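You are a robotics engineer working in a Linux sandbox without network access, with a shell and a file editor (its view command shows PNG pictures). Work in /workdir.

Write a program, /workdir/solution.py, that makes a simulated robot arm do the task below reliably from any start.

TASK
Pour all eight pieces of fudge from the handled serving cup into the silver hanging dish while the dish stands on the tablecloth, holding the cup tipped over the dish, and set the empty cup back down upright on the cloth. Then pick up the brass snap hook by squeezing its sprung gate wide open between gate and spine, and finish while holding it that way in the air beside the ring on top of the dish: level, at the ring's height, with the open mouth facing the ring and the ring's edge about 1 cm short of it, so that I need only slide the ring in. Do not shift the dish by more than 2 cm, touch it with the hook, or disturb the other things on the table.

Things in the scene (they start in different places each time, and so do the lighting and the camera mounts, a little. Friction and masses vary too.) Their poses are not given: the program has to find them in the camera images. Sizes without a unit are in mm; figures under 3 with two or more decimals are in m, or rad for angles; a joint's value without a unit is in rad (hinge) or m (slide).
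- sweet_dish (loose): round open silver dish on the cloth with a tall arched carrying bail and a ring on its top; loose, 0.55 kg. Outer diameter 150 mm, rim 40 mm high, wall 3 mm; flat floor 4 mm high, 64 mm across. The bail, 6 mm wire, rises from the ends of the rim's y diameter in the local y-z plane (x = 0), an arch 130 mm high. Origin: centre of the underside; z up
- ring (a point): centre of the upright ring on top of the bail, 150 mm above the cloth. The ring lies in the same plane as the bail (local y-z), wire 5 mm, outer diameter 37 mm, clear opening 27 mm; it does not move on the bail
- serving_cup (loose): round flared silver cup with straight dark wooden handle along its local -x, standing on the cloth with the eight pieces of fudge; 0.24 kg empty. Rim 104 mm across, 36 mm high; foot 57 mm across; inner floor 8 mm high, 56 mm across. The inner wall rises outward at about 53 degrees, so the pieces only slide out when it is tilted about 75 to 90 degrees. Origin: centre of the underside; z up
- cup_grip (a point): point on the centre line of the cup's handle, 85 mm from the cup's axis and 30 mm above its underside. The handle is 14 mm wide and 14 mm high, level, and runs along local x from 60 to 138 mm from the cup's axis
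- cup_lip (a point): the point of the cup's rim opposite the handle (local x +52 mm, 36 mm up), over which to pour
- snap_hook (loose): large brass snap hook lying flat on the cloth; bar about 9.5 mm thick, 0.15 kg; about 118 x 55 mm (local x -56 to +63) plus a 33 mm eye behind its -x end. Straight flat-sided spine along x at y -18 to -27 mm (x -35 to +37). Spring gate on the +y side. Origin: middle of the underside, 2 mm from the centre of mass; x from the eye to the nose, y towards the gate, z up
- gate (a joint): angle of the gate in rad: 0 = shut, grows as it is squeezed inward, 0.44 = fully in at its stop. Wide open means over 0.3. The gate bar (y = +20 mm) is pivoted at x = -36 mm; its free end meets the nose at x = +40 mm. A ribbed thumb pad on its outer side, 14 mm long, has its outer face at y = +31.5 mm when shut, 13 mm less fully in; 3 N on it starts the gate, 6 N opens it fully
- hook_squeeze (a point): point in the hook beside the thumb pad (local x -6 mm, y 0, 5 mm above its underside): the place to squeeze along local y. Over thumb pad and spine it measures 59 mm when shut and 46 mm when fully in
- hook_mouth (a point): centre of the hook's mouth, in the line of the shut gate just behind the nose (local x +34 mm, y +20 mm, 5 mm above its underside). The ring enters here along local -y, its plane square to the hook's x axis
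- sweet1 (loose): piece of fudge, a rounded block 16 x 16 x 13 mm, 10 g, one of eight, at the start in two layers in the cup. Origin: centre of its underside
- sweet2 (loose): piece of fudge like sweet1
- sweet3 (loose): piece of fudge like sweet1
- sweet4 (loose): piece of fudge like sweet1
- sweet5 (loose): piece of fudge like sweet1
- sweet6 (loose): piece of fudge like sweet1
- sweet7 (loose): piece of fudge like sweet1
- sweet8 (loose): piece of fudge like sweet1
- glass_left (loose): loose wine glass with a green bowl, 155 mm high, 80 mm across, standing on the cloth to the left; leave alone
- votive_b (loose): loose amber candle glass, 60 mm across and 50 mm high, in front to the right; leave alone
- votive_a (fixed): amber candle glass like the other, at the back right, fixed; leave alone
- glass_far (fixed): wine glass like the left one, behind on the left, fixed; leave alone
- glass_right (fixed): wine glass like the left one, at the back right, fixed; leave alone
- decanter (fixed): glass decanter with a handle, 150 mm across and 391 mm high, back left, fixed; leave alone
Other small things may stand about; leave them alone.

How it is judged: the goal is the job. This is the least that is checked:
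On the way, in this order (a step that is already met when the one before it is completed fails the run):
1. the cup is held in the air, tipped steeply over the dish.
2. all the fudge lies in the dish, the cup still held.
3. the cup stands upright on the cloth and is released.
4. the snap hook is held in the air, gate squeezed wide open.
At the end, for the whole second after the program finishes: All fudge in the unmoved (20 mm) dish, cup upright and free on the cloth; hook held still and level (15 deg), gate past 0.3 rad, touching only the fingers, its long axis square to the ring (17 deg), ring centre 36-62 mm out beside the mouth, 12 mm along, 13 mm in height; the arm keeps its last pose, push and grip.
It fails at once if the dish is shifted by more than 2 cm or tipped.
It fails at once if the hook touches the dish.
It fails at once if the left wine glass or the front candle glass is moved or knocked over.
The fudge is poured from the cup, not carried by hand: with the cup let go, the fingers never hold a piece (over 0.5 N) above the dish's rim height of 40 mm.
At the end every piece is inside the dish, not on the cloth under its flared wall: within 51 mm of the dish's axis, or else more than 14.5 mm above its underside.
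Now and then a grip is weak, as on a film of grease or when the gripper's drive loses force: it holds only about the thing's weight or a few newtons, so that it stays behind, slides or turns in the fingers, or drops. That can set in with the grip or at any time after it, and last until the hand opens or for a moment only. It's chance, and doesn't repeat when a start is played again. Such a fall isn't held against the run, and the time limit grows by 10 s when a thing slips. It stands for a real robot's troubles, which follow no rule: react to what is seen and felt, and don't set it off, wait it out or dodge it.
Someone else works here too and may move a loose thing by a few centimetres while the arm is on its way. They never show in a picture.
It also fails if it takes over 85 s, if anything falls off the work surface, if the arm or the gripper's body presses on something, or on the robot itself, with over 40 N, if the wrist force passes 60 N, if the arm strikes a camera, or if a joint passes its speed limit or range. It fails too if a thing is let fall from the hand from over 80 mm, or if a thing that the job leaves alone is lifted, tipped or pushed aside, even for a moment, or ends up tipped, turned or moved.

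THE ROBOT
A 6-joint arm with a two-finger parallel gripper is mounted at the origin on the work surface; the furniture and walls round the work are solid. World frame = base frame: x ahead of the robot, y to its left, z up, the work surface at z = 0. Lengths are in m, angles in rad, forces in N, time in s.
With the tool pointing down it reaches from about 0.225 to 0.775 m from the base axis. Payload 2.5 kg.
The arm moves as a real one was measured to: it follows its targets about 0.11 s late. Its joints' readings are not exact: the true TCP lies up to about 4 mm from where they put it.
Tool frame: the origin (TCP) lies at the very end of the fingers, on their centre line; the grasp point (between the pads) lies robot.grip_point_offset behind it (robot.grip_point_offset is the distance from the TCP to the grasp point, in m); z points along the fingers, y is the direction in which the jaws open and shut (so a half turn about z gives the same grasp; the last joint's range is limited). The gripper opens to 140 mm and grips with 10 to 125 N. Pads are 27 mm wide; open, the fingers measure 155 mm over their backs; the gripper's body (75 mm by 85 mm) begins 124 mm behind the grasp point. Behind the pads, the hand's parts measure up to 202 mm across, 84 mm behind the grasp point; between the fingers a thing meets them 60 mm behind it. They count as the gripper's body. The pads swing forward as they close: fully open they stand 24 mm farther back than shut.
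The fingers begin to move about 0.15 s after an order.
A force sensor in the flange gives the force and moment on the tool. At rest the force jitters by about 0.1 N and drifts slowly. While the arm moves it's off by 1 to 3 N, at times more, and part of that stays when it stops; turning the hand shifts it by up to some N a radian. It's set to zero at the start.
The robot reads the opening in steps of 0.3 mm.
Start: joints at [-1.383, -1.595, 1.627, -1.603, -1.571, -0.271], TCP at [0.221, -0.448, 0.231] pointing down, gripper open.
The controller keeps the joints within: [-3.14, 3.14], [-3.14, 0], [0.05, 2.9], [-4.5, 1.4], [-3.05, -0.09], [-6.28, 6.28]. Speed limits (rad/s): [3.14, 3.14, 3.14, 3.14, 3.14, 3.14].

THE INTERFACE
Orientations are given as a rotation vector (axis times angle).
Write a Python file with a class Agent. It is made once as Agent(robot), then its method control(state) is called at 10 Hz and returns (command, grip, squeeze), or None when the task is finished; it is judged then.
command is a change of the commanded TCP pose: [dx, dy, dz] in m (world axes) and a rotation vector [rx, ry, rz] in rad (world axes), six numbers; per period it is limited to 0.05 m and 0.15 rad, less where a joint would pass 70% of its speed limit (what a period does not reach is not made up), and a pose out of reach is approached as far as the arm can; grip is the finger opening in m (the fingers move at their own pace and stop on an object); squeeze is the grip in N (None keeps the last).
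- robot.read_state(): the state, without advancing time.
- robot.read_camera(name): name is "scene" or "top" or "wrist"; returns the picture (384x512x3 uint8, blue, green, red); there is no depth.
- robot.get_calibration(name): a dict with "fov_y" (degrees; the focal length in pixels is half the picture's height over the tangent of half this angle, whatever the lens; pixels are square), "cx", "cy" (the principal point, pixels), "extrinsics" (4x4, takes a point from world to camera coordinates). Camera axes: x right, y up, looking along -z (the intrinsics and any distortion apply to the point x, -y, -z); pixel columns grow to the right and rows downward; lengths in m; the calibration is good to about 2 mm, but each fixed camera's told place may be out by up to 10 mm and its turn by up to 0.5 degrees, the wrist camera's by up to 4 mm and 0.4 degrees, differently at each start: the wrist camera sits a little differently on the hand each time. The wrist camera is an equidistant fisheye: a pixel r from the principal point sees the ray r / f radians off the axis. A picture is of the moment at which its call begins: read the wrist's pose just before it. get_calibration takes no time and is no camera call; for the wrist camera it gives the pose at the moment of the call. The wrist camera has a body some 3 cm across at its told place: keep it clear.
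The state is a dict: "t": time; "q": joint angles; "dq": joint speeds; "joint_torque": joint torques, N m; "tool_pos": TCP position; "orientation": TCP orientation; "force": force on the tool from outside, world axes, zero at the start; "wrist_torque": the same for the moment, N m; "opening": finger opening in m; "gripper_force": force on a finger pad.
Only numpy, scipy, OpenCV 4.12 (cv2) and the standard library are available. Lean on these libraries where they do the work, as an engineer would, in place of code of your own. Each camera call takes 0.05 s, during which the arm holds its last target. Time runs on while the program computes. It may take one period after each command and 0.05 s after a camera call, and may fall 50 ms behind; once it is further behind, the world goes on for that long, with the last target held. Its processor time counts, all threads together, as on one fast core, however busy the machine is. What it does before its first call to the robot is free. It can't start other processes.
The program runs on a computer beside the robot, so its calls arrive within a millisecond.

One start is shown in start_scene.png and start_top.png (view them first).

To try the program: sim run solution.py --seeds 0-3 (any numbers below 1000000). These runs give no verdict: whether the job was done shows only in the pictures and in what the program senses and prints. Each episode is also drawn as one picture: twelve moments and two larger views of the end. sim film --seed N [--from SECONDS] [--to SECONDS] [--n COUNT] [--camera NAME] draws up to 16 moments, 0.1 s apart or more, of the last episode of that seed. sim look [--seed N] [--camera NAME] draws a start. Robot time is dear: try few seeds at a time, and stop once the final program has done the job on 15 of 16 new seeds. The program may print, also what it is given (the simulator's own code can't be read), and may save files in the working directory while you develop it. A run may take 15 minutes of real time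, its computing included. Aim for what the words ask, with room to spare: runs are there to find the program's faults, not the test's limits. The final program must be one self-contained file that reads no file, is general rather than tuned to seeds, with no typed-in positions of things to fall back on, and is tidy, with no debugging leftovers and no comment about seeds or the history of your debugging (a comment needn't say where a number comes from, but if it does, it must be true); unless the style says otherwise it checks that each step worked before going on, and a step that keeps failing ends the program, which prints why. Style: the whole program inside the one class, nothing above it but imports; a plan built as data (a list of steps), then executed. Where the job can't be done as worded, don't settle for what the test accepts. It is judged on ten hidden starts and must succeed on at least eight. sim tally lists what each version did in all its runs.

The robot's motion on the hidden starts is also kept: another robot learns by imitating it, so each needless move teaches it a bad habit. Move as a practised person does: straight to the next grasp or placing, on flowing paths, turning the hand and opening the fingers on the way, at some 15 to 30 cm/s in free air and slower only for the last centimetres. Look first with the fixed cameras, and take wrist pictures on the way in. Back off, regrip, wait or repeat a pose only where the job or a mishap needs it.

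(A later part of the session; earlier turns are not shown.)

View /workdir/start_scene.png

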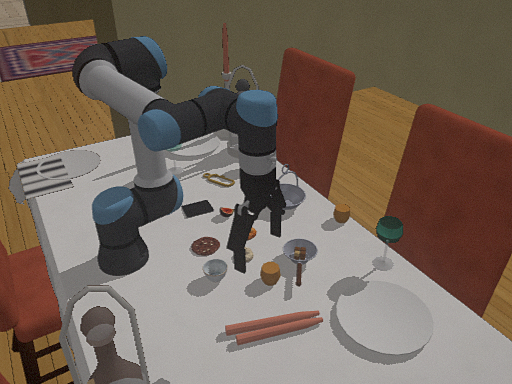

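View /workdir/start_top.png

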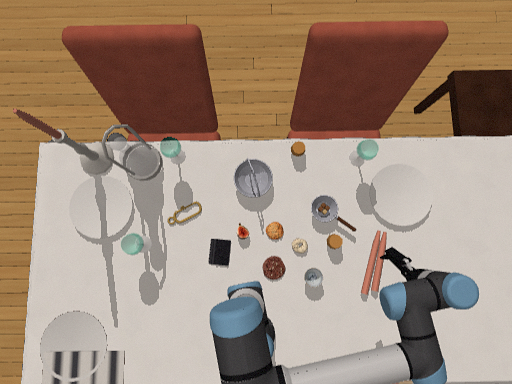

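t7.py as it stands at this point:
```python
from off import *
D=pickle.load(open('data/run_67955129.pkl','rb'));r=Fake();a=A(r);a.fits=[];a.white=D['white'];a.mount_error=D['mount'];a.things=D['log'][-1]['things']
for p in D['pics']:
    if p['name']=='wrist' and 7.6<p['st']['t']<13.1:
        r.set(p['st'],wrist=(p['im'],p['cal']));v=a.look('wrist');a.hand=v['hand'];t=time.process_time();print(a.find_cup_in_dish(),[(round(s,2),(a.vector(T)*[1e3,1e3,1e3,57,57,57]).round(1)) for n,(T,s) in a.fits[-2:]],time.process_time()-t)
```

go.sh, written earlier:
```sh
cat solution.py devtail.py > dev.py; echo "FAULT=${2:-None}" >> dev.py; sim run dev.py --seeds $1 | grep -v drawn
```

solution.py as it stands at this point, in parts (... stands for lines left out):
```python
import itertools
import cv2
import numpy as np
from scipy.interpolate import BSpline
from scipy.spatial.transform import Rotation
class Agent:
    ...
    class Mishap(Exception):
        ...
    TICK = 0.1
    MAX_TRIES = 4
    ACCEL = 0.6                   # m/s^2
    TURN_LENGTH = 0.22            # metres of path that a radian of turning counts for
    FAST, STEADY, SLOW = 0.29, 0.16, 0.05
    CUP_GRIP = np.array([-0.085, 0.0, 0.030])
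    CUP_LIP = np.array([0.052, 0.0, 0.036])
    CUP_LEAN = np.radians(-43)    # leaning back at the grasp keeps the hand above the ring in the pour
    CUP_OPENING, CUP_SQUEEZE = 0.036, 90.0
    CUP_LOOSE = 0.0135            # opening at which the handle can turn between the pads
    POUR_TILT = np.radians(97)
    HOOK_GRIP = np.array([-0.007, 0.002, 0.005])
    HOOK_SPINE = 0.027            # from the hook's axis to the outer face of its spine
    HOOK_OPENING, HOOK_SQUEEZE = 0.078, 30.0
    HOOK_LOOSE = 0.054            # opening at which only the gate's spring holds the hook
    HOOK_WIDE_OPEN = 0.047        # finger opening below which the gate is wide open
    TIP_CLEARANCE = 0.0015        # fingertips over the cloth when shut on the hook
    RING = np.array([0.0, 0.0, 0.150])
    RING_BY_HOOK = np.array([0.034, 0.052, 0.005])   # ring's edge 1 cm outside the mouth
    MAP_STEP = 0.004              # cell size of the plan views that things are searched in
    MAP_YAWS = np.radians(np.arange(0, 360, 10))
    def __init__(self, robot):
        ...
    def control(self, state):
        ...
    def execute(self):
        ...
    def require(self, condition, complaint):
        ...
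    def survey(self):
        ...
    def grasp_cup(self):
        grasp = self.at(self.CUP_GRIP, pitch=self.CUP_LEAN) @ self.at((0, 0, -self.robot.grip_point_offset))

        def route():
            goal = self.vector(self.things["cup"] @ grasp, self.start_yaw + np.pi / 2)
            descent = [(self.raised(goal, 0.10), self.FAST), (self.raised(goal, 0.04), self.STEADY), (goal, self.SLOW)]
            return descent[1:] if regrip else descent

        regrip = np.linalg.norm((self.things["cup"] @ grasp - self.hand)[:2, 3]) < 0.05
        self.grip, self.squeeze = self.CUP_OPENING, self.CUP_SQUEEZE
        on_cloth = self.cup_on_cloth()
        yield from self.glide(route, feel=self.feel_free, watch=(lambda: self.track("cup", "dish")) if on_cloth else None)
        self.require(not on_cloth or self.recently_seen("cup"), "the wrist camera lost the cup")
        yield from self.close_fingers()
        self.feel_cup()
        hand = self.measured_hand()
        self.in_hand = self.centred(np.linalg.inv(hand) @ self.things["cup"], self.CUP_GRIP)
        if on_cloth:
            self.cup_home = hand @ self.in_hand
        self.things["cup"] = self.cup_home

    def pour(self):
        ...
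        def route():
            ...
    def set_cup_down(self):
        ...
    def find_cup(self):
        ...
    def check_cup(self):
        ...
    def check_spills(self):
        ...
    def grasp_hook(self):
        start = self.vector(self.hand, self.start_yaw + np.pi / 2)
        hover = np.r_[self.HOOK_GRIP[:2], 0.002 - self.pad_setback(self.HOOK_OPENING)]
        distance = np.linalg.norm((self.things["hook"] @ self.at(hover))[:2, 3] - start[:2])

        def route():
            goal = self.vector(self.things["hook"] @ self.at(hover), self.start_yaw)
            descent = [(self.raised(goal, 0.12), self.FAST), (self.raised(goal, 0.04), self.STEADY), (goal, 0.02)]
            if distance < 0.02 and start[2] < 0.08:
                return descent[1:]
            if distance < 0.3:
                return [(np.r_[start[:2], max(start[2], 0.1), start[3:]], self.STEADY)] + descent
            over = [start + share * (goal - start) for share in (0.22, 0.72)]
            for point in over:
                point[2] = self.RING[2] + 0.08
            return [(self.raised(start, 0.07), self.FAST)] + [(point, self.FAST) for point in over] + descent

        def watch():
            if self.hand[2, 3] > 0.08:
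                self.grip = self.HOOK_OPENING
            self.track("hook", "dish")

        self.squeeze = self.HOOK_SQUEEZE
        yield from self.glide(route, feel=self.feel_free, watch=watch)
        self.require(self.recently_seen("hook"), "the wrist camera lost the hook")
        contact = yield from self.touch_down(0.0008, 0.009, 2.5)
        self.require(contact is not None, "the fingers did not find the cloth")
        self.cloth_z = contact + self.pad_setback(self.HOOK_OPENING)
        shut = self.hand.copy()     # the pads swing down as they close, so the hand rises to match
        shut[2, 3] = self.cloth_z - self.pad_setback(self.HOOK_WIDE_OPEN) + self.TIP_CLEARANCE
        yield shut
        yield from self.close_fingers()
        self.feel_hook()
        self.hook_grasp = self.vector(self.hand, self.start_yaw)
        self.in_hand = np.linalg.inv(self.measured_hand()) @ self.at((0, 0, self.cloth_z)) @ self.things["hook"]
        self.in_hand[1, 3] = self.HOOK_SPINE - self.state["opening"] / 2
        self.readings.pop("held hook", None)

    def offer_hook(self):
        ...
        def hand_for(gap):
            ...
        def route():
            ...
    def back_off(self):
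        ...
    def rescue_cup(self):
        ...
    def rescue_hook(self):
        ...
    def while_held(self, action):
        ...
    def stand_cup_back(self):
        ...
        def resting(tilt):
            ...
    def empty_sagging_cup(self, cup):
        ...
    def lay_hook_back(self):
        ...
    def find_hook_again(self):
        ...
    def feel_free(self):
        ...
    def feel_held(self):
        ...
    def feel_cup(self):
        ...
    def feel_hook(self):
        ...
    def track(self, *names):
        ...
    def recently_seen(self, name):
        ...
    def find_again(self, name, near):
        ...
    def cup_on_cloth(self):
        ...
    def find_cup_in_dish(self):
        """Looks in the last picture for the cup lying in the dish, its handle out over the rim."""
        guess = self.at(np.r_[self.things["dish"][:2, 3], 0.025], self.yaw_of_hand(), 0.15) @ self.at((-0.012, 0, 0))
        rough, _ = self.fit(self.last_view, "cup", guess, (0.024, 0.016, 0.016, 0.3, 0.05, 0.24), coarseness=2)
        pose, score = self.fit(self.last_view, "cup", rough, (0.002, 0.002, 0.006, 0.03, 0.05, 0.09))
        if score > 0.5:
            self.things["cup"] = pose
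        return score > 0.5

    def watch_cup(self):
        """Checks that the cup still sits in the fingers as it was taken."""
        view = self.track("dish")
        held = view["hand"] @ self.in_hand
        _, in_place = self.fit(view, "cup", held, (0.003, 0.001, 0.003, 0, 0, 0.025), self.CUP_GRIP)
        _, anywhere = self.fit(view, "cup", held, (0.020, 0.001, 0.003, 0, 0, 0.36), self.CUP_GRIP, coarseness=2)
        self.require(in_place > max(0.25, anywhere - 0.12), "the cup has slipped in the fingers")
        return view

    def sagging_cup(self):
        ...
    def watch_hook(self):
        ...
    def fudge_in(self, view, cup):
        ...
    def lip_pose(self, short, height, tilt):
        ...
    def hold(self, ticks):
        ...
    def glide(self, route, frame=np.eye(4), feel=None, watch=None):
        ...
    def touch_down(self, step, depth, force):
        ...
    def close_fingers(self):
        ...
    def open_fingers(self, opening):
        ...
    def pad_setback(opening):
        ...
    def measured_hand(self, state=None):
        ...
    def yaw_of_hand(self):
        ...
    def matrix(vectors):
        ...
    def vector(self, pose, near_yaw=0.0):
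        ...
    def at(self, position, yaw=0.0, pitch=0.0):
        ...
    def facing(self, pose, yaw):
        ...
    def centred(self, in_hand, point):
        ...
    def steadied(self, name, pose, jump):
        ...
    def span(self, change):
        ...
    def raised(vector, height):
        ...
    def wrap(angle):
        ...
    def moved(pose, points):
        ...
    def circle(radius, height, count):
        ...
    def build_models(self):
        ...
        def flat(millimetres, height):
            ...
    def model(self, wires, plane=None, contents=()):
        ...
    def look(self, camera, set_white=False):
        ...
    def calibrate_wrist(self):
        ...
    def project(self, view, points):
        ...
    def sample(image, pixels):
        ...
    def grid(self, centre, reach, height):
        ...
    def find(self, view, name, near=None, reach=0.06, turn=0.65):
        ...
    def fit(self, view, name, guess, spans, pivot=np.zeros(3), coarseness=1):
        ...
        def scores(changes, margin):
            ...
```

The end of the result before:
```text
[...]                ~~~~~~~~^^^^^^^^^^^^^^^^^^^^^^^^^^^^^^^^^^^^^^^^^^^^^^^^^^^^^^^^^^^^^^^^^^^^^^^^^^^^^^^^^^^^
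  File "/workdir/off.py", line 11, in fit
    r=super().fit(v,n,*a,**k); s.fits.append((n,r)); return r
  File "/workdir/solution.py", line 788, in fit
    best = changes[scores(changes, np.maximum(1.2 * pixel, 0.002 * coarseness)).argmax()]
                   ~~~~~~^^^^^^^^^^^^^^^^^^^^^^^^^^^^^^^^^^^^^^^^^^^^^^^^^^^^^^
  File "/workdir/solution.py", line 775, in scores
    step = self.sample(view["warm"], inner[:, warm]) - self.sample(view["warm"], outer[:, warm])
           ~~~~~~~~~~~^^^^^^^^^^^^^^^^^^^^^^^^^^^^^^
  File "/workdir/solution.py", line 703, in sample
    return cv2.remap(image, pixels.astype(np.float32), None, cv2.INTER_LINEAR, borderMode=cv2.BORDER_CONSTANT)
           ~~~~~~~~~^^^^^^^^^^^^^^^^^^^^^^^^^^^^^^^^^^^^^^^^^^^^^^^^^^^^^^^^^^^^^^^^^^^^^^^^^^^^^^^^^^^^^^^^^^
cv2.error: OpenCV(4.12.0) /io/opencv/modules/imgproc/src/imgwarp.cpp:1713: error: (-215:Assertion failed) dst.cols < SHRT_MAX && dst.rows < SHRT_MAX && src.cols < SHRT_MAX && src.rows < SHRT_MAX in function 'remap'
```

```bash
cd /workdir; sed -i 's/(0.024, 0.016, 0.016, 0.3, 0.05, 0.24), coarseness=2)/(0.024, 0.012, 0.012, 0.3, 0.05, 0.27), coarseness=3)/; s/rough, (0.002, 0.002, 0.006, 0.03, 0.05, 0.09))/rough, (0.004, 0.002, 0.008, 0.03, 0.05, 0.09))/' solution.py; OMP_NUM_THREADS=1 python3 t7.py; wc solution.py; grep -c "def " solution.py; grep "    def " solution.py | sort | uniq -d
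```

```text
True [(np.float32(0.66), array([604.1, -71.3,  14.7,  84.8,  -2.1,  -8.1])), (np.float32(0.7), array([603.5, -72.2,  10.5,  85.6,  -5.1,  -8.1]))] 0.30104394200000006
True [(np.float32(0.6), array([602.7, -87.1,  19.4,  85. ,  -3.9, -15.1])), (np.float32(0.63), array([600. , -85.8,  23.6,  86.2,  -0.1, -19.1]))] 0.2766500740000001
True [(np.float32(0.64), array([594.7, -87.3,  22.2,  83.8,   2.3,  11.6])), (np.float32(0.68), array([594.6, -86.2,  21.2,  84.6,   1.8,  11.4]))] 0.28015920299999997
True [(np.float32(0.64), array([594.7, -87.3,  22.3,  83.8,   2.7,  11.6])), (np.float32(0.69), array([597.3, -84.3,  18.2,  84. ,   0.5,  12. ]))] 0.2702623420000001
  793  4501 42259 solution.py
72
        def route():
```

```bash
cd /workdir; python3 - <<'E'
s=open('solution.py').read()
def rep(a,b):
    global s
    assert a in s,a
    s=s.replace(a,b)
def block(a,b,new):
    global s
    i=s.index(a);j=s.index(b,i);s=s[:i]+new+s[j:]
block('''        on_cloth = self.cup_on_cloth()''','''        yield from self.close_fingers()''','''        yield from self.glide(route, feel=self.feel_free, watch=watch)
        self.require(self.recently_seen("cup"), "the wrist camera lost the cup")
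''')
rep('''        regrip = np''','''        def watch():
            if on_cloth:
                self.track("cup", "dish")
            else:
                self.refit_tilted_cup(self.look("wrist"), self.things["cup"])

        on_cloth = self.cup_on_cloth()
        regrip = np''')
block('''        pose, score = self.fit(self.last_view, "cup", rough''','''    def watch_cup''','''        return self.refit_tilted_cup(self.last_view, rough)

    def refit_tilted_cup(self, view, guess):
        pose, score = self.fit(view, "cup", guess, (0.004, 0.002, 0.006, 0.03, 0.03, 0.09))
        if score > 0.55:
            self.things["cup"], self.seen_at["cup"] = pose, self.state["t"]
        return score > 0.55

''')
open('solution.py','w').write(s)
E
sh go.sh 29 "('pour',0.55,0.3,(0.02,10))"; sh go.sh 30 "('offer_hook',0.0,99,(0.0595,10))"; sh go.sh 31 "('pour',2.9,0.3,(0.02,10))"; ls -t pics | head -3; sed -n 1,470p solution.py
```

```text
seed 29: ran (25.53 s, 0.33 s of it while the program computed)
  peaks (forces smoothed over 0.04 s; joint_speed as a share of its limit): {'wrist_N': 15.16, 'joint_speed': 0.58}
  printed:
    5.0 s, pour: the handle is not between the fingers
    5.2 s: it has left the fingers
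    5.5 s, check cup: there is still fudge in the cup
    Done after 24.2 s.
    log 63971012 mount [ 1.1 -0.7 -5.6] cloth -2.5 cpu [0.073 0.077 0.736]
1 run
seed 30: ran (25.26 s, 0.36 s of it while the program computed)
  peaks (forces smoothed over 0.04 s; joint_speed as a share of its limit): {'wrist_N': 12.31, 'joint_speed': 0.56}
  printed:
    19.2 s, offer hook: the gate is not squeezed wide open
    Done after 23.9 s.
    log 72237156 mount [-2.2 -1.  -1.1] cloth -2.6 cpu [0.109 0.116 0.843]
1 run
seed 31: ran (37.52 s, 0.72 s of it while the program computed)
  peaks (forces smoothed over 0.04 s; joint_speed as a share of its limit): {'wrist_N': 18.24, 'joint_speed': 0.56}
  printed:
    7.8 s, pour: the handle is not between the fingers
    8.0 s: it has left the fingers
    8.3 s, check cup: there is still fudge in the cup
    12.0 s, pour: the cup has slipped in the fingers
    20.9 s, check cup: the cup has fallen into the dish
    23.2 s, pour: the cup has slipped in the fingers
    27.7 s, check for spills: fudge lies on the cloth, and may not be carried to the dish by hand
    Done after 36.2 s.
    log 67955129 mount [1.3 2.5 2.8] cloth -2.7 cpu [0.212 0.406 0.634]
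1 run
film_49_31.png
film_48_30.png
film_47_29.png
import itertools

import cv2
import numpy as np
from scipy.interpolate import BSpline
from scipy.spatial.transform import Rotation


class Agent:
    """Pours the fudge into the dish, then offers the opened snap hook to the dish's ring.

    Poses are 4x4 matrices, or vectors (x, y, z, yaw, roll, pitch). The "hand" frame is the tool
    frame turned so that its z points up the fingers; the wrist camera is on its +x side.
    """

    class Mishap(Exception):
        """A step did not work."""

    TICK = 0.1
    MAX_TRIES = 4
    ACCEL = 0.6                   # m/s^2
    TURN_LENGTH = 0.22            # metres of path that a radian of turning counts for
    FAST, STEADY, SLOW = 0.29, 0.16, 0.05

    CUP_GRIP = np.array([-0.085, 0.0, 0.030])
    CUP_LIP = np.array([0.052, 0.0, 0.036])
    CUP_LEAN = np.radians(-43)    # leaning back at the grasp keeps the hand above the ring in the pour
    CUP_OPENING, CUP_SQUEEZE = 0.036, 90.0
    CUP_LOOSE = 0.0135            # opening at which the handle can turn between the pads
    POUR_TILT = np.radians(97)

    HOOK_GRIP = np.array([-0.007, 0.002, 0.005])
    HOOK_SPINE = 0.027            # from the hook's axis to the outer face of its spine
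    HOOK_OPENING, HOOK_SQUEEZE = 0.078, 30.0
    HOOK_LOOSE = 0.054            # opening at which only the gate's spring holds the hook
    HOOK_WIDE_OPEN = 0.047        # finger opening below which the gate is wide open
    TIP_CLEARANCE = 0.0015        # fingertips over the cloth when shut on the hook
    RING = np.array([0.0, 0.0, 0.150])
    RING_BY_HOOK = np.array([0.034, 0.052, 0.005])   # ring's edge 1 cm outside the mouth

    MAP_STEP = 0.004              # cell size of the plan views that things are searched in
    MAP_YAWS = np.radians(np.arange(0, 360, 10))

    def __init__(self, robot):
        cv2.setNumThreads(1)
        self.robot = robot
        self.models = self.build_models()
        self.things = {}          # world poses
        self.seen_at = {}         # when the wrist camera last saw each thing
        self.readings = {}        # recent pose readings, for steadying
        self.in_hand = None       # pose of the held thing in the hand frame
        self.cloth_z = 0.0        # height of the cloth as the arm reads it
        self.state = self.hand = self.start_yaw = self.cup_home = self.hook_grasp = None
        self.first_top_view = self.last_view = None
        self.grip, self.squeeze = 0.14, self.CUP_SQUEEZE
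        self.white, self.mount_error = np.full(3, 190, np.float32), np.zeros(3)
        # name, action, remedy if it fails, step to go on from after the remedy
        self.plan = [
            ("survey", self.survey, None, "survey"),
            ("grasp cup", self.grasp_cup, self.back_off, "find cup"),
            ("pour", self.pour, self.rescue_cup, "find cup"),
            ("set cup down", self.set_cup_down, self.rescue_cup, "find cup"),
            ("find cup", self.find_cup, self.back_off, "find cup"),
            ("check cup", self.check_cup, None, "grasp cup"),
            ("check for spills", self.check_spills, None, "check for spills"),
            ("grasp hook", self.grasp_hook, self.find_hook_again, "grasp hook"),
            ("offer hook", self.offer_hook, self.rescue_hook, "grasp hook"),
        ]
        self.run = self.execute()

    # ------------------------------------------------------------------ execution

    def control(self, state):
        self.state = state
        if self.hand is None:
            self.hand = self.measured_hand()
            self.start_yaw = self.vector(self.hand)[3]
        target = next(self.run, None)
        if target is None:
            return None
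        turn = Rotation.from_matrix(target[:3, :3] @ self.hand[:3, :3].T).as_rotvec()
        command = np.r_[target[:3, 3] - self.hand[:3, 3], turn]
        self.hand = target
        return command, self.grip, self.squeeze

    def execute(self):
        """Works through the plan, yielding one hand target per period."""
        names = [step[0] for step in self.plan]
        failures = dict.fromkeys(names, 0)
        index = 0
        while index < len(self.plan):
            name, action, remedy, resume = self.plan[index]
            try:
                yield from action()
                index += 1
            except self.Mishap as mishap:
                failures[name] += 1
                print(f"{self.state['t']:.1f} s, {name}: {mishap}")
                if failures[name] >= self.MAX_TRIES:
                    print(f"Giving up: '{name}' keeps failing.")
                    return
                try:
                    yield from remedy() if remedy else self.hold(1)
                except self.Mishap as mishap:
                    print(f"Giving up: {mishap}")
                    return
                index = names.index(resume)
        print(f"Done after {self.state['t']:.1f} s.")

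    def require(self, condition, complaint):
        if not condition:
            raise self.Mishap(complaint)

    # ------------------------------------------------------------------ steps

    def survey(self):
        """Corrects the wrist camera's mount and finds the three things from above."""
        self.calibrate_wrist()
        self.first_top_view = self.look("top", set_white=True)
        for name in ("cup", "dish", "hook"):
            self.require(self.find(self.first_top_view, name), f"the {name} is not in the top picture")
        yield from ()

    def grasp_cup(self):
        grasp = self.at(self.CUP_GRIP, pitch=self.CUP_LEAN) @ self.at((0, 0, -self.robot.grip_point_offset))

        def route():
            goal = self.vector(self.things["cup"] @ grasp, self.start_yaw + np.pi / 2)
            descent = [(self.raised(goal, 0.10), self.FAST), (self.raised(goal, 0.04), self.STEADY), (goal, self.SLOW)]
            return descent[1:] if regrip else descent

        def watch():
            if on_cloth:
                self.track("cup", "dish")
            else:
                self.refit_tilted_cup(self.look("wrist"), self.things["cup"])

        on_cloth = self.cup_on_cloth()
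        regrip = np.linalg.norm((self.things["cup"] @ grasp - self.hand)[:2, 3]) < 0.05
        self.grip, self.squeeze = self.CUP_OPENING, self.CUP_SQUEEZE
        yield from self.glide(route, feel=self.feel_free, watch=watch)
        self.require(self.recently_seen("cup"), "the wrist camera lost the cup")
        yield from self.close_fingers()
        self.feel_cup()
        hand = self.measured_hand()
        self.in_hand = self.centred(np.linalg.inv(hand) @ self.things["cup"], self.CUP_GRIP)
        if on_cloth:
            self.cup_home = hand @ self.in_hand
        self.things["cup"] = self.cup_home

    def pour(self):
        lip = self.in_hand @ self.at(self.CUP_LIP)
        start = self.vector(self.hand @ lip)

        def route():
            # Level and low until well over the dish, so that a cup that turns in the fingers cannot spill outside.
            return [(np.r_[start[:2], 0.082, start[3], 0.0, 0.0], self.STEADY),
                    (self.lip_pose(0.105, 0.088, 0.0), self.FAST),
                    (self.lip_pose(0.022, 0.088, 0.0), self.STEADY),
                    (self.lip_pose(0.016, 0.064, np.radians(33)), self.STEADY),
                    (self.lip_pose(0.016, 0.044, np.radians(60)), 0.12),
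                    (self.lip_pose(0.032, 0.055, self.POUR_TILT), 0.09)]

        yield from self.glide(route, lip, self.feel_cup, self.watch_cup)
        for extra in np.radians([0, 7, 13]):
            if extra:
                further = self.lip_pose(0.032 + 0.1 * extra, 0.060, self.POUR_TILT + extra)
                yield from self.glide(lambda: [(further, self.STEADY)], lip, self.feel_cup)
            for _ in range(3):
                yield from self.hold(2)
                view = self.watch_cup()
                if not self.fudge_in(view, view["hand"] @ self.in_hand):
                    return
        raise self.Mishap("fudge stays in the cup")

    def set_cup_down(self):
        lip = self.in_hand @ self.at(self.CUP_LIP)
        home = self.vector(self.cup_home @ self.at(self.CUP_LIP), self.yaw_of_hand())
        route = [(self.lip_pose(0.042, 0.066, np.radians(60)), self.FAST),
                 (self.lip_pose(0.060, 0.088, np.radians(25)), self.FAST),
                 (self.lip_pose(0.110, 0.096, 0.0), self.FAST),
                 (self.raised(home, 0.045), self.STEADY), (self.raised(home, 0.0015), self.SLOW)]
        yield from self.glide(lambda: route, lip, self.feel_cup, self.watch_cup)
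        yield from self.touch_down(0.0006, 0.0018, 1.5)
        yield from self.open_fingers(self.CUP_OPENING)

    def find_cup(self):
        near = self.things["cup"]
        self.require(self.find_again("cup", near) or self.find_cup_in_dish() or self.find(self.look("top"), "cup", near),
                     "the cup is not to be seen upright")
        yield from ()

    def check_cup(self):
        self.require(self.cup_on_cloth(), "the cup has fallen into the dish")
        self.require(not self.fudge_in(self.last_view, self.things["cup"]), "there is still fudge in the cup")
        yield from ()

    def check_spills(self):
        """Looks from above for fudge-sized warm spots on the cloth that were not there at the start."""
        view = self.look("top")
        dish = self.things["dish"][:2, 3]
        points = self.grid(dish, 0.3, 0.01)
        now, before = (self.sample(each["warm"], self.project(each, points)) for each in (view, self.first_top_view))
        before = cv2.dilate(before, np.ones((3, 3), np.uint8))
        handle = (self.things["cup"] @ self.at(self.CUP_GRIP))[:2, 3]
        expected = ((dish, 0.085), (handle, 0.08), (self.things["hook"][:2, 3], 0.13))
        count, labels = cv2.connectedComponents((now > 0.5).astype(np.uint8))
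        for label in range(1, count):
            spot = labels == label
            if 8 <= spot.sum() <= 100 and now[spot].max() > 0.95 and before[spot].max() < 0.2:
                place = points[spot].mean(axis=0)[:2]
                self.require(any(np.linalg.norm(place - centre) < radius for centre, radius in expected),
                             "fudge lies on the cloth, and may not be carried to the dish by hand")
        yield from ()

    def grasp_hook(self):
        start = self.vector(self.hand, self.start_yaw + np.pi / 2)
        hover = np.r_[self.HOOK_GRIP[:2], 0.002 - self.pad_setback(self.HOOK_OPENING)]
        distance = np.linalg.norm((self.things["hook"] @ self.at(hover))[:2, 3] - start[:2])

        def route():
            goal = self.vector(self.things["hook"] @ self.at(hover), self.start_yaw)
            descent = [(self.raised(goal, 0.12), self.FAST), (self.raised(goal, 0.04), self.STEADY), (goal, 0.02)]
            if distance < 0.02 and start[2] < 0.08:
                return descent[1:]
            if distance < 0.3:
                return [(np.r_[start[:2], max(start[2], 0.1), start[3:]], self.STEADY)] + descent
            over = [start + share * (goal - start) for share in (0.22, 0.72)]
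            for point in over:
                point[2] = self.RING[2] + 0.08
            return [(self.raised(start, 0.07), self.FAST)] + [(point, self.FAST) for point in over] + descent

        def watch():
            if self.hand[2, 3] > 0.08:
                self.grip = self.HOOK_OPENING
            self.track("hook", "dish")

        self.squeeze = self.HOOK_SQUEEZE
        yield from self.glide(route, feel=self.feel_free, watch=watch)
        self.require(self.recently_seen("hook"), "the wrist camera lost the hook")
        contact = yield from self.touch_down(0.0008, 0.009, 2.5)
        self.require(contact is not None, "the fingers did not find the cloth")
        self.cloth_z = contact + self.pad_setback(self.HOOK_OPENING)
        shut = self.hand.copy()     # the pads swing down as they close, so the hand rises to match
        shut[2, 3] = self.cloth_z - self.pad_setback(self.HOOK_WIDE_OPEN) + self.TIP_CLEARANCE
        yield shut
        yield from self.close_fingers()
        self.feel_hook()
        self.hook_grasp = self.vector(self.hand, self.start_yaw)
        self.in_hand = np.linalg.inv(self.measured_hand()) @ self.at((0, 0, self.cloth_z)) @ self.things["hook"]
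        self.in_hand[1, 3] = self.HOOK_SPINE - self.state["opening"] / 2
        self.readings.pop("held hook", None)

    def offer_hook(self):
        start = self.hook_grasp

        def hand_for(gap):
            ring = self.facing(self.things["dish"], start[3]) @ self.at(self.RING + (0, 0, self.cloth_z))
            hook = ring @ self.at(-self.RING_BY_HOOK - (0, gap, 0))
            return self.vector(hook @ np.linalg.inv(self.in_hand), start[3])

        def route():
            return [(self.raised(start, 0.12), self.FAST), (self.raised(hand_for(0.05), 0.01), self.FAST),
                    (hand_for(0.022), self.STEADY), (hand_for(0.0), self.SLOW)]

        yield from self.glide(route, feel=self.feel_hook, watch=self.watch_hook)
        for _ in range(4):
            yield from self.hold(2)
            self.watch_hook()
            self.feel_hook()
            goal = hand_for(0.0)
            miss = goal - self.vector(self.measured_hand(), goal[3])
            if np.linalg.norm(miss[:3]) < 0.003 and np.linalg.norm(miss[3:]) < 0.06:
                return
            yield from self.glide(lambda: [(goal, self.SLOW)], feel=self.feel_hook)
        raise self.Mishap("the hook does not settle beside the ring")

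    # ------------------------------------------------------------------ remedies

    def back_off(self):
        """Lets go and rises far enough to see what lies under the hand."""
        yield from self.open_fingers(max(self.grip, self.CUP_OPENING))
        goal = self.raised(self.vector(self.hand), 0.04)
        yield from self.glide(lambda: [(goal, self.STEADY)])

    def rescue_cup(self):
        yield from self.hold(2)
        yield from self.while_held(self.stand_cup_back())
        yield from self.open_fingers(self.CUP_OPENING)

    def rescue_hook(self):
        yield from self.hold(2)
        yield from self.while_held(self.lay_hook_back())
        yield from self.find_hook_again()

    def while_held(self, action):
        """Runs an action on the thing in the fingers, and breaks it off if the thing drops."""
        try:
            yield from action
        except self.Mishap as mishap:
            print(f"{self.state['t']:.1f} s: {mishap}")

    def stand_cup_back(self):
        """Stands a cup that has turned in the fingers back in its place; over the dish it is emptied first."""
        cup = self.sagging_cup()
        home = self.vector(self.cup_home @ self.at(self.CUP_LIP), self.yaw_of_hand())
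        pinch = self.at((0, 0, self.robot.grip_point_offset))
        if np.linalg.norm((cup @ self.at(self.CUP_LIP) - self.things["dish"])[:2, 3]) < 0.08:
            yield from self.empty_sagging_cup(cup)
            # Back high enough for the cup to hang free, whether the grip has returned or not.
            here = self.vector(self.hand @ pinch, home[3])
            above = np.r_[(self.matrix(home) @ self.at((-0.07, 0, 0)))[:2, 3], 0.175, home[3], 0.0, self.CUP_LEAN]
            clear = np.r_[here[:2] + 0.1 * (above[:2] - here[:2]), 0.21, here[3:]]
            route = [(clear, self.STEADY), (self.raised(above, 0.03), 0.2), (above, self.STEADY)]
            yield from self.glide(lambda: route, pinch, self.feel_held)
            yield from self.hold(2)
            cup = self.sagging_cup()
        held_at = (np.linalg.inv(cup @ self.at(self.CUP_LIP)) @ self.measured_hand() @ pinch)[:3, 3]

        def resting(tilt):
            """Where the pinch is when the cup rests at home on its lip or the edge of its foot."""
            lip_height = max(0.0, 0.036 * np.cos(tilt) - 0.0235 * np.sin(tilt))
            lip = self.at((home[0], home[1], lip_height), home[3], tilt)
            return np.r_[(lip @ self.at(held_at))[:3, 3], home[3], 0.0, self.CUP_LEAN]

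        tilt = max(self.vector(cup)[5], 0.0)
        landing, here = resting(tilt), self.vector(self.hand @ pinch, home[3])
        back = np.r_[landing[:2], max(here[2], landing[2]), landing[3:]]
        yield from self.glide(lambda: [(back, self.STEADY), (landing, self.SLOW)], pinch, self.feel_held)
        self.grip = self.CUP_LOOSE
        yield from self.hold(1)
        arc = [(resting(share * tilt), 0.1) for share in (0.8, 0.6, 0.4, 0.2, 0.0)]
        for point, _ in arc:
            point[2] = max(point[2], self.CUP_GRIP[2])
        yield from self.glide(lambda: arc, pinch)

    def empty_sagging_cup(self, cup):
        """Tips and shakes what is left into the dish."""
        for attempt in range(4):
            if not self.fudge_in(self.last_view, cup):
                break
            lip = np.linalg.inv(self.measured_hand()) @ cup @ self.at(self.CUP_LIP)
            goal = self.lip_pose(0.036, 0.055, np.radians(80 + 15 * min(attempt, 1)))
            route = [(self.raised(goal, 0.01), self.STEADY), (goal, self.STEADY)]
            if attempt > 1:
                route += [(self.lip_pose(short, 0.055, goal[5]), self.FAST) for short in (0.055, 0.03, 0.055, 0.036)]
            yield from self.glide(lambda: route, lip, self.feel_held)
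            yield from self.hold(4)
            cup = self.sagging_cup()

    def lay_hook_back(self):
        """Carries the hook out from the ring and back to just above where it was taken."""
        here = self.vector(self.hand, self.start_yaw)
        low = self.raised(self.hook_grasp, 0.025)
        if here[2] > low[2]:
            out = self.vector(self.hand @ self.at((-0.02, -0.03, 0)), here[3]) if here[2] > 0.1 else here
            back = np.r_[low[:2], max(low[2], 0.8 * here[2]), low[3:]]
            route = [(out, self.STEADY), (back, self.FAST), (low, self.STEADY)]
            yield from self.glide(lambda: route, feel=self.feel_held)
            self.grip = self.HOOK_LOOSE     # so that it can settle flat
            yield from self.glide(lambda: [(self.raised(self.hook_grasp, 0.011), self.SLOW)])

    def find_hook_again(self):
        yield from self.open_fingers(self.HOOK_OPENING)
        for _ in range(3):
            if self.find_again("hook", self.at(self.hand[:3, 3], self.yaw_of_hand())):
                return
            goal = self.raised(self.vector(self.hand), 0.06)
            yield from self.glide(lambda: [(goal, self.STEADY)])
        self.require(self.find(self.look("top"), "hook"), "the hook is not to be seen lying on the cloth")

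    # ------------------------------------------------------------------ feeling and watching

    def feel_free(self):
        self.require(np.linalg.norm(self.state["force"]) < 20, "the hand has run into something")

    def feel_held(self):
        self.require(self.state["opening"] > 0.002 and self.state["gripper_force"] > 0.2, "it has left the fingers")

    def feel_cup(self):
        self.require(0.005 < self.state["opening"] < 0.018, "the handle is not between the fingers")
        self.require(self.state["gripper_force"] > 0.5 * self.squeeze, "the grip on the cup is weak")

    def feel_hook(self):
        self.require(self.state["opening"] > 0.039, "the hook is not between the fingers")
        self.require(self.state["opening"] < self.HOOK_WIDE_OPEN, "the gate is not squeezed wide open")
        self.require(self.state["gripper_force"] > 0.4 * self.squeeze, "the grip on the hook is weak")

    def track(self, *names):
        view = self.look("wrist")
        for name in names:
            if self.find(view, name, self.things[name]):
                self.seen_at[name] = self.state["t"]
        return view

    def recently_seen(self, name):
        return self.state["t"] - self.seen_at.get(name, -np.inf) < 1.0

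    def find_again(self, name, near):
        view = self.look("wrist")
        return self.find(view, name, near) or self.find(view, name, near, reach=0.2, turn=np.pi)

    def cup_on_cloth(self):
        return abs(self.things["cup"][2, 3]) < 0.004

    def find_cup_in_dish(self):
        """Looks in the last picture for the cup lying in the dish, its handle out over the rim."""
        guess = self.at(np.r_[self.things["dish"][:2, 3], 0.025], self.yaw_of_hand(), 0.15) @ self.at((-0.012, 0, 0))
        rough, _ = self.fit(self.last_view, "cup", guess, (0.024, 0.012, 0.012, 0.3, 0.05, 0.27), coarseness=3)
        return self.refit_tilted_cup(self.last_view, rough)

    def refit_tilted_cup(self, view, guess):
        pose, score = self.fit(view, "cup", guess, (0.004, 0.002, 0.006, 0.03, 0.03, 0.09))
        if score > 0.55:
            self.things["cup"], self.seen_at["cup"] = pose, self.state["t"]
        return score > 0.55

    def watch_cup(self):
        """Checks that the cup still sits in the fingers as it was taken."""
        view = self.track("dish")
        held = view["hand"] @ self.in_hand
        _, in_place = self.fit(view, "cup", held, (0.003, 0.001, 0.003, 0, 0, 0.025), self.CUP_GRIP)
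        _, anywhere = self.fit(view, "cup", held, (0.020, 0.001, 0.003, 0, 0, 0.36), self.CUP_GRIP, coarseness=2)
        self.require(in_place > max(0.25, anywhere - 0.12), "the cup has slipped in the fingers")
        return view

    def sagging_cup(self):
        """The pose of a cup that has turned or slid in the fingers."""
        self.feel_held()
        view = self.look("wrist")
        grip = view["hand"] @ self.in_hand @ self.at(self.CUP_GRIP + (-0.012, 0, -0.008))
        hanging = max(np.pi / 2 - self.vector(grip)[5], 0.0)
        middle = grip @ self.at((0, 0, 0), pitch=hanging / 2) @ self.at(-self.CUP_GRIP)
        spans = (0.024, 0.001, 0.024, 0, 0, hanging / 2 + 0.35)
        rough, _ = self.fit(view, "cup", middle, spans, self.CUP_GRIP, coarseness=2)
        return self.fit(view, "cup", rough, (0.008, 0.001, 0.008, 0, 0, 0.15), self.CUP_GRIP)[0]

    def watch_hook(self):
        """Measures how the hook sits in the fingers."""
        view = self.track("dish")
        pose, score = self.fit(view, "open hook", view["hand"] @ self.in_hand,
                               (0.006, 0.0015, 0.0015, 0.04, 0, 0.15), self.HOOK_GRIP)
        self.in_hand = self.steadied("held hook", np.linalg.inv(view["hand"]) @ pose, 0.016)
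        self.require(score > 0.5 and abs(self.vector(self.in_hand)[5]) < 0.25, "the hook has slipped in the fingers")

    def fudge_in(self, view, cup):
        """Whether a quarter of a piece's face or more shows inside the cup's rim."""
        rim = self.project(view, self.moved(cup, self.circle(0.046, 0.036, 24)))
        inside = cv2.fillPoly(np.zeros(view["warm"].shape, np.uint8), [rim.round().astype(np.int32)], 1)
        return (view["warm"][inside > 0] > 0.5).sum() > 0.01 * inside.sum()

    def lip_pose(self, short, height, tilt):
        """The cup's lip `short` of the bail's plane, with the cup heading through the bail."""
        dish = self.vector(self.facing(self.things["dish"], self.yaw_of_hand()), self.yaw_of_hand())
        across_arm = self.wrap(2 * (np.arctan2(dish[1], dish[0]) + np.pi / 2 - dish[3])) / 2
        heading = dish[3] + np.clip(across_arm, -0.12, 0.12)
        return np.array([dish[0] - short * np.cos(heading), dish[1] - short * np.sin(heading), height,
                         heading, 0.0, tilt])

    # ------------------------------------------------------------------ motion

    def hold(self, ticks):
        for _ in range(ticks):
            yield self.hand

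    def glide(self, route, frame=np.eye(4), feel=None, watch=None):
        """Moves `frame` (given in the hand) along a spline steered by route() -> [(vector, speed)].

        The route is asked for anew each period, so it follows what watch() sees on the way;
        feel() is called every period, watch() every third.
```

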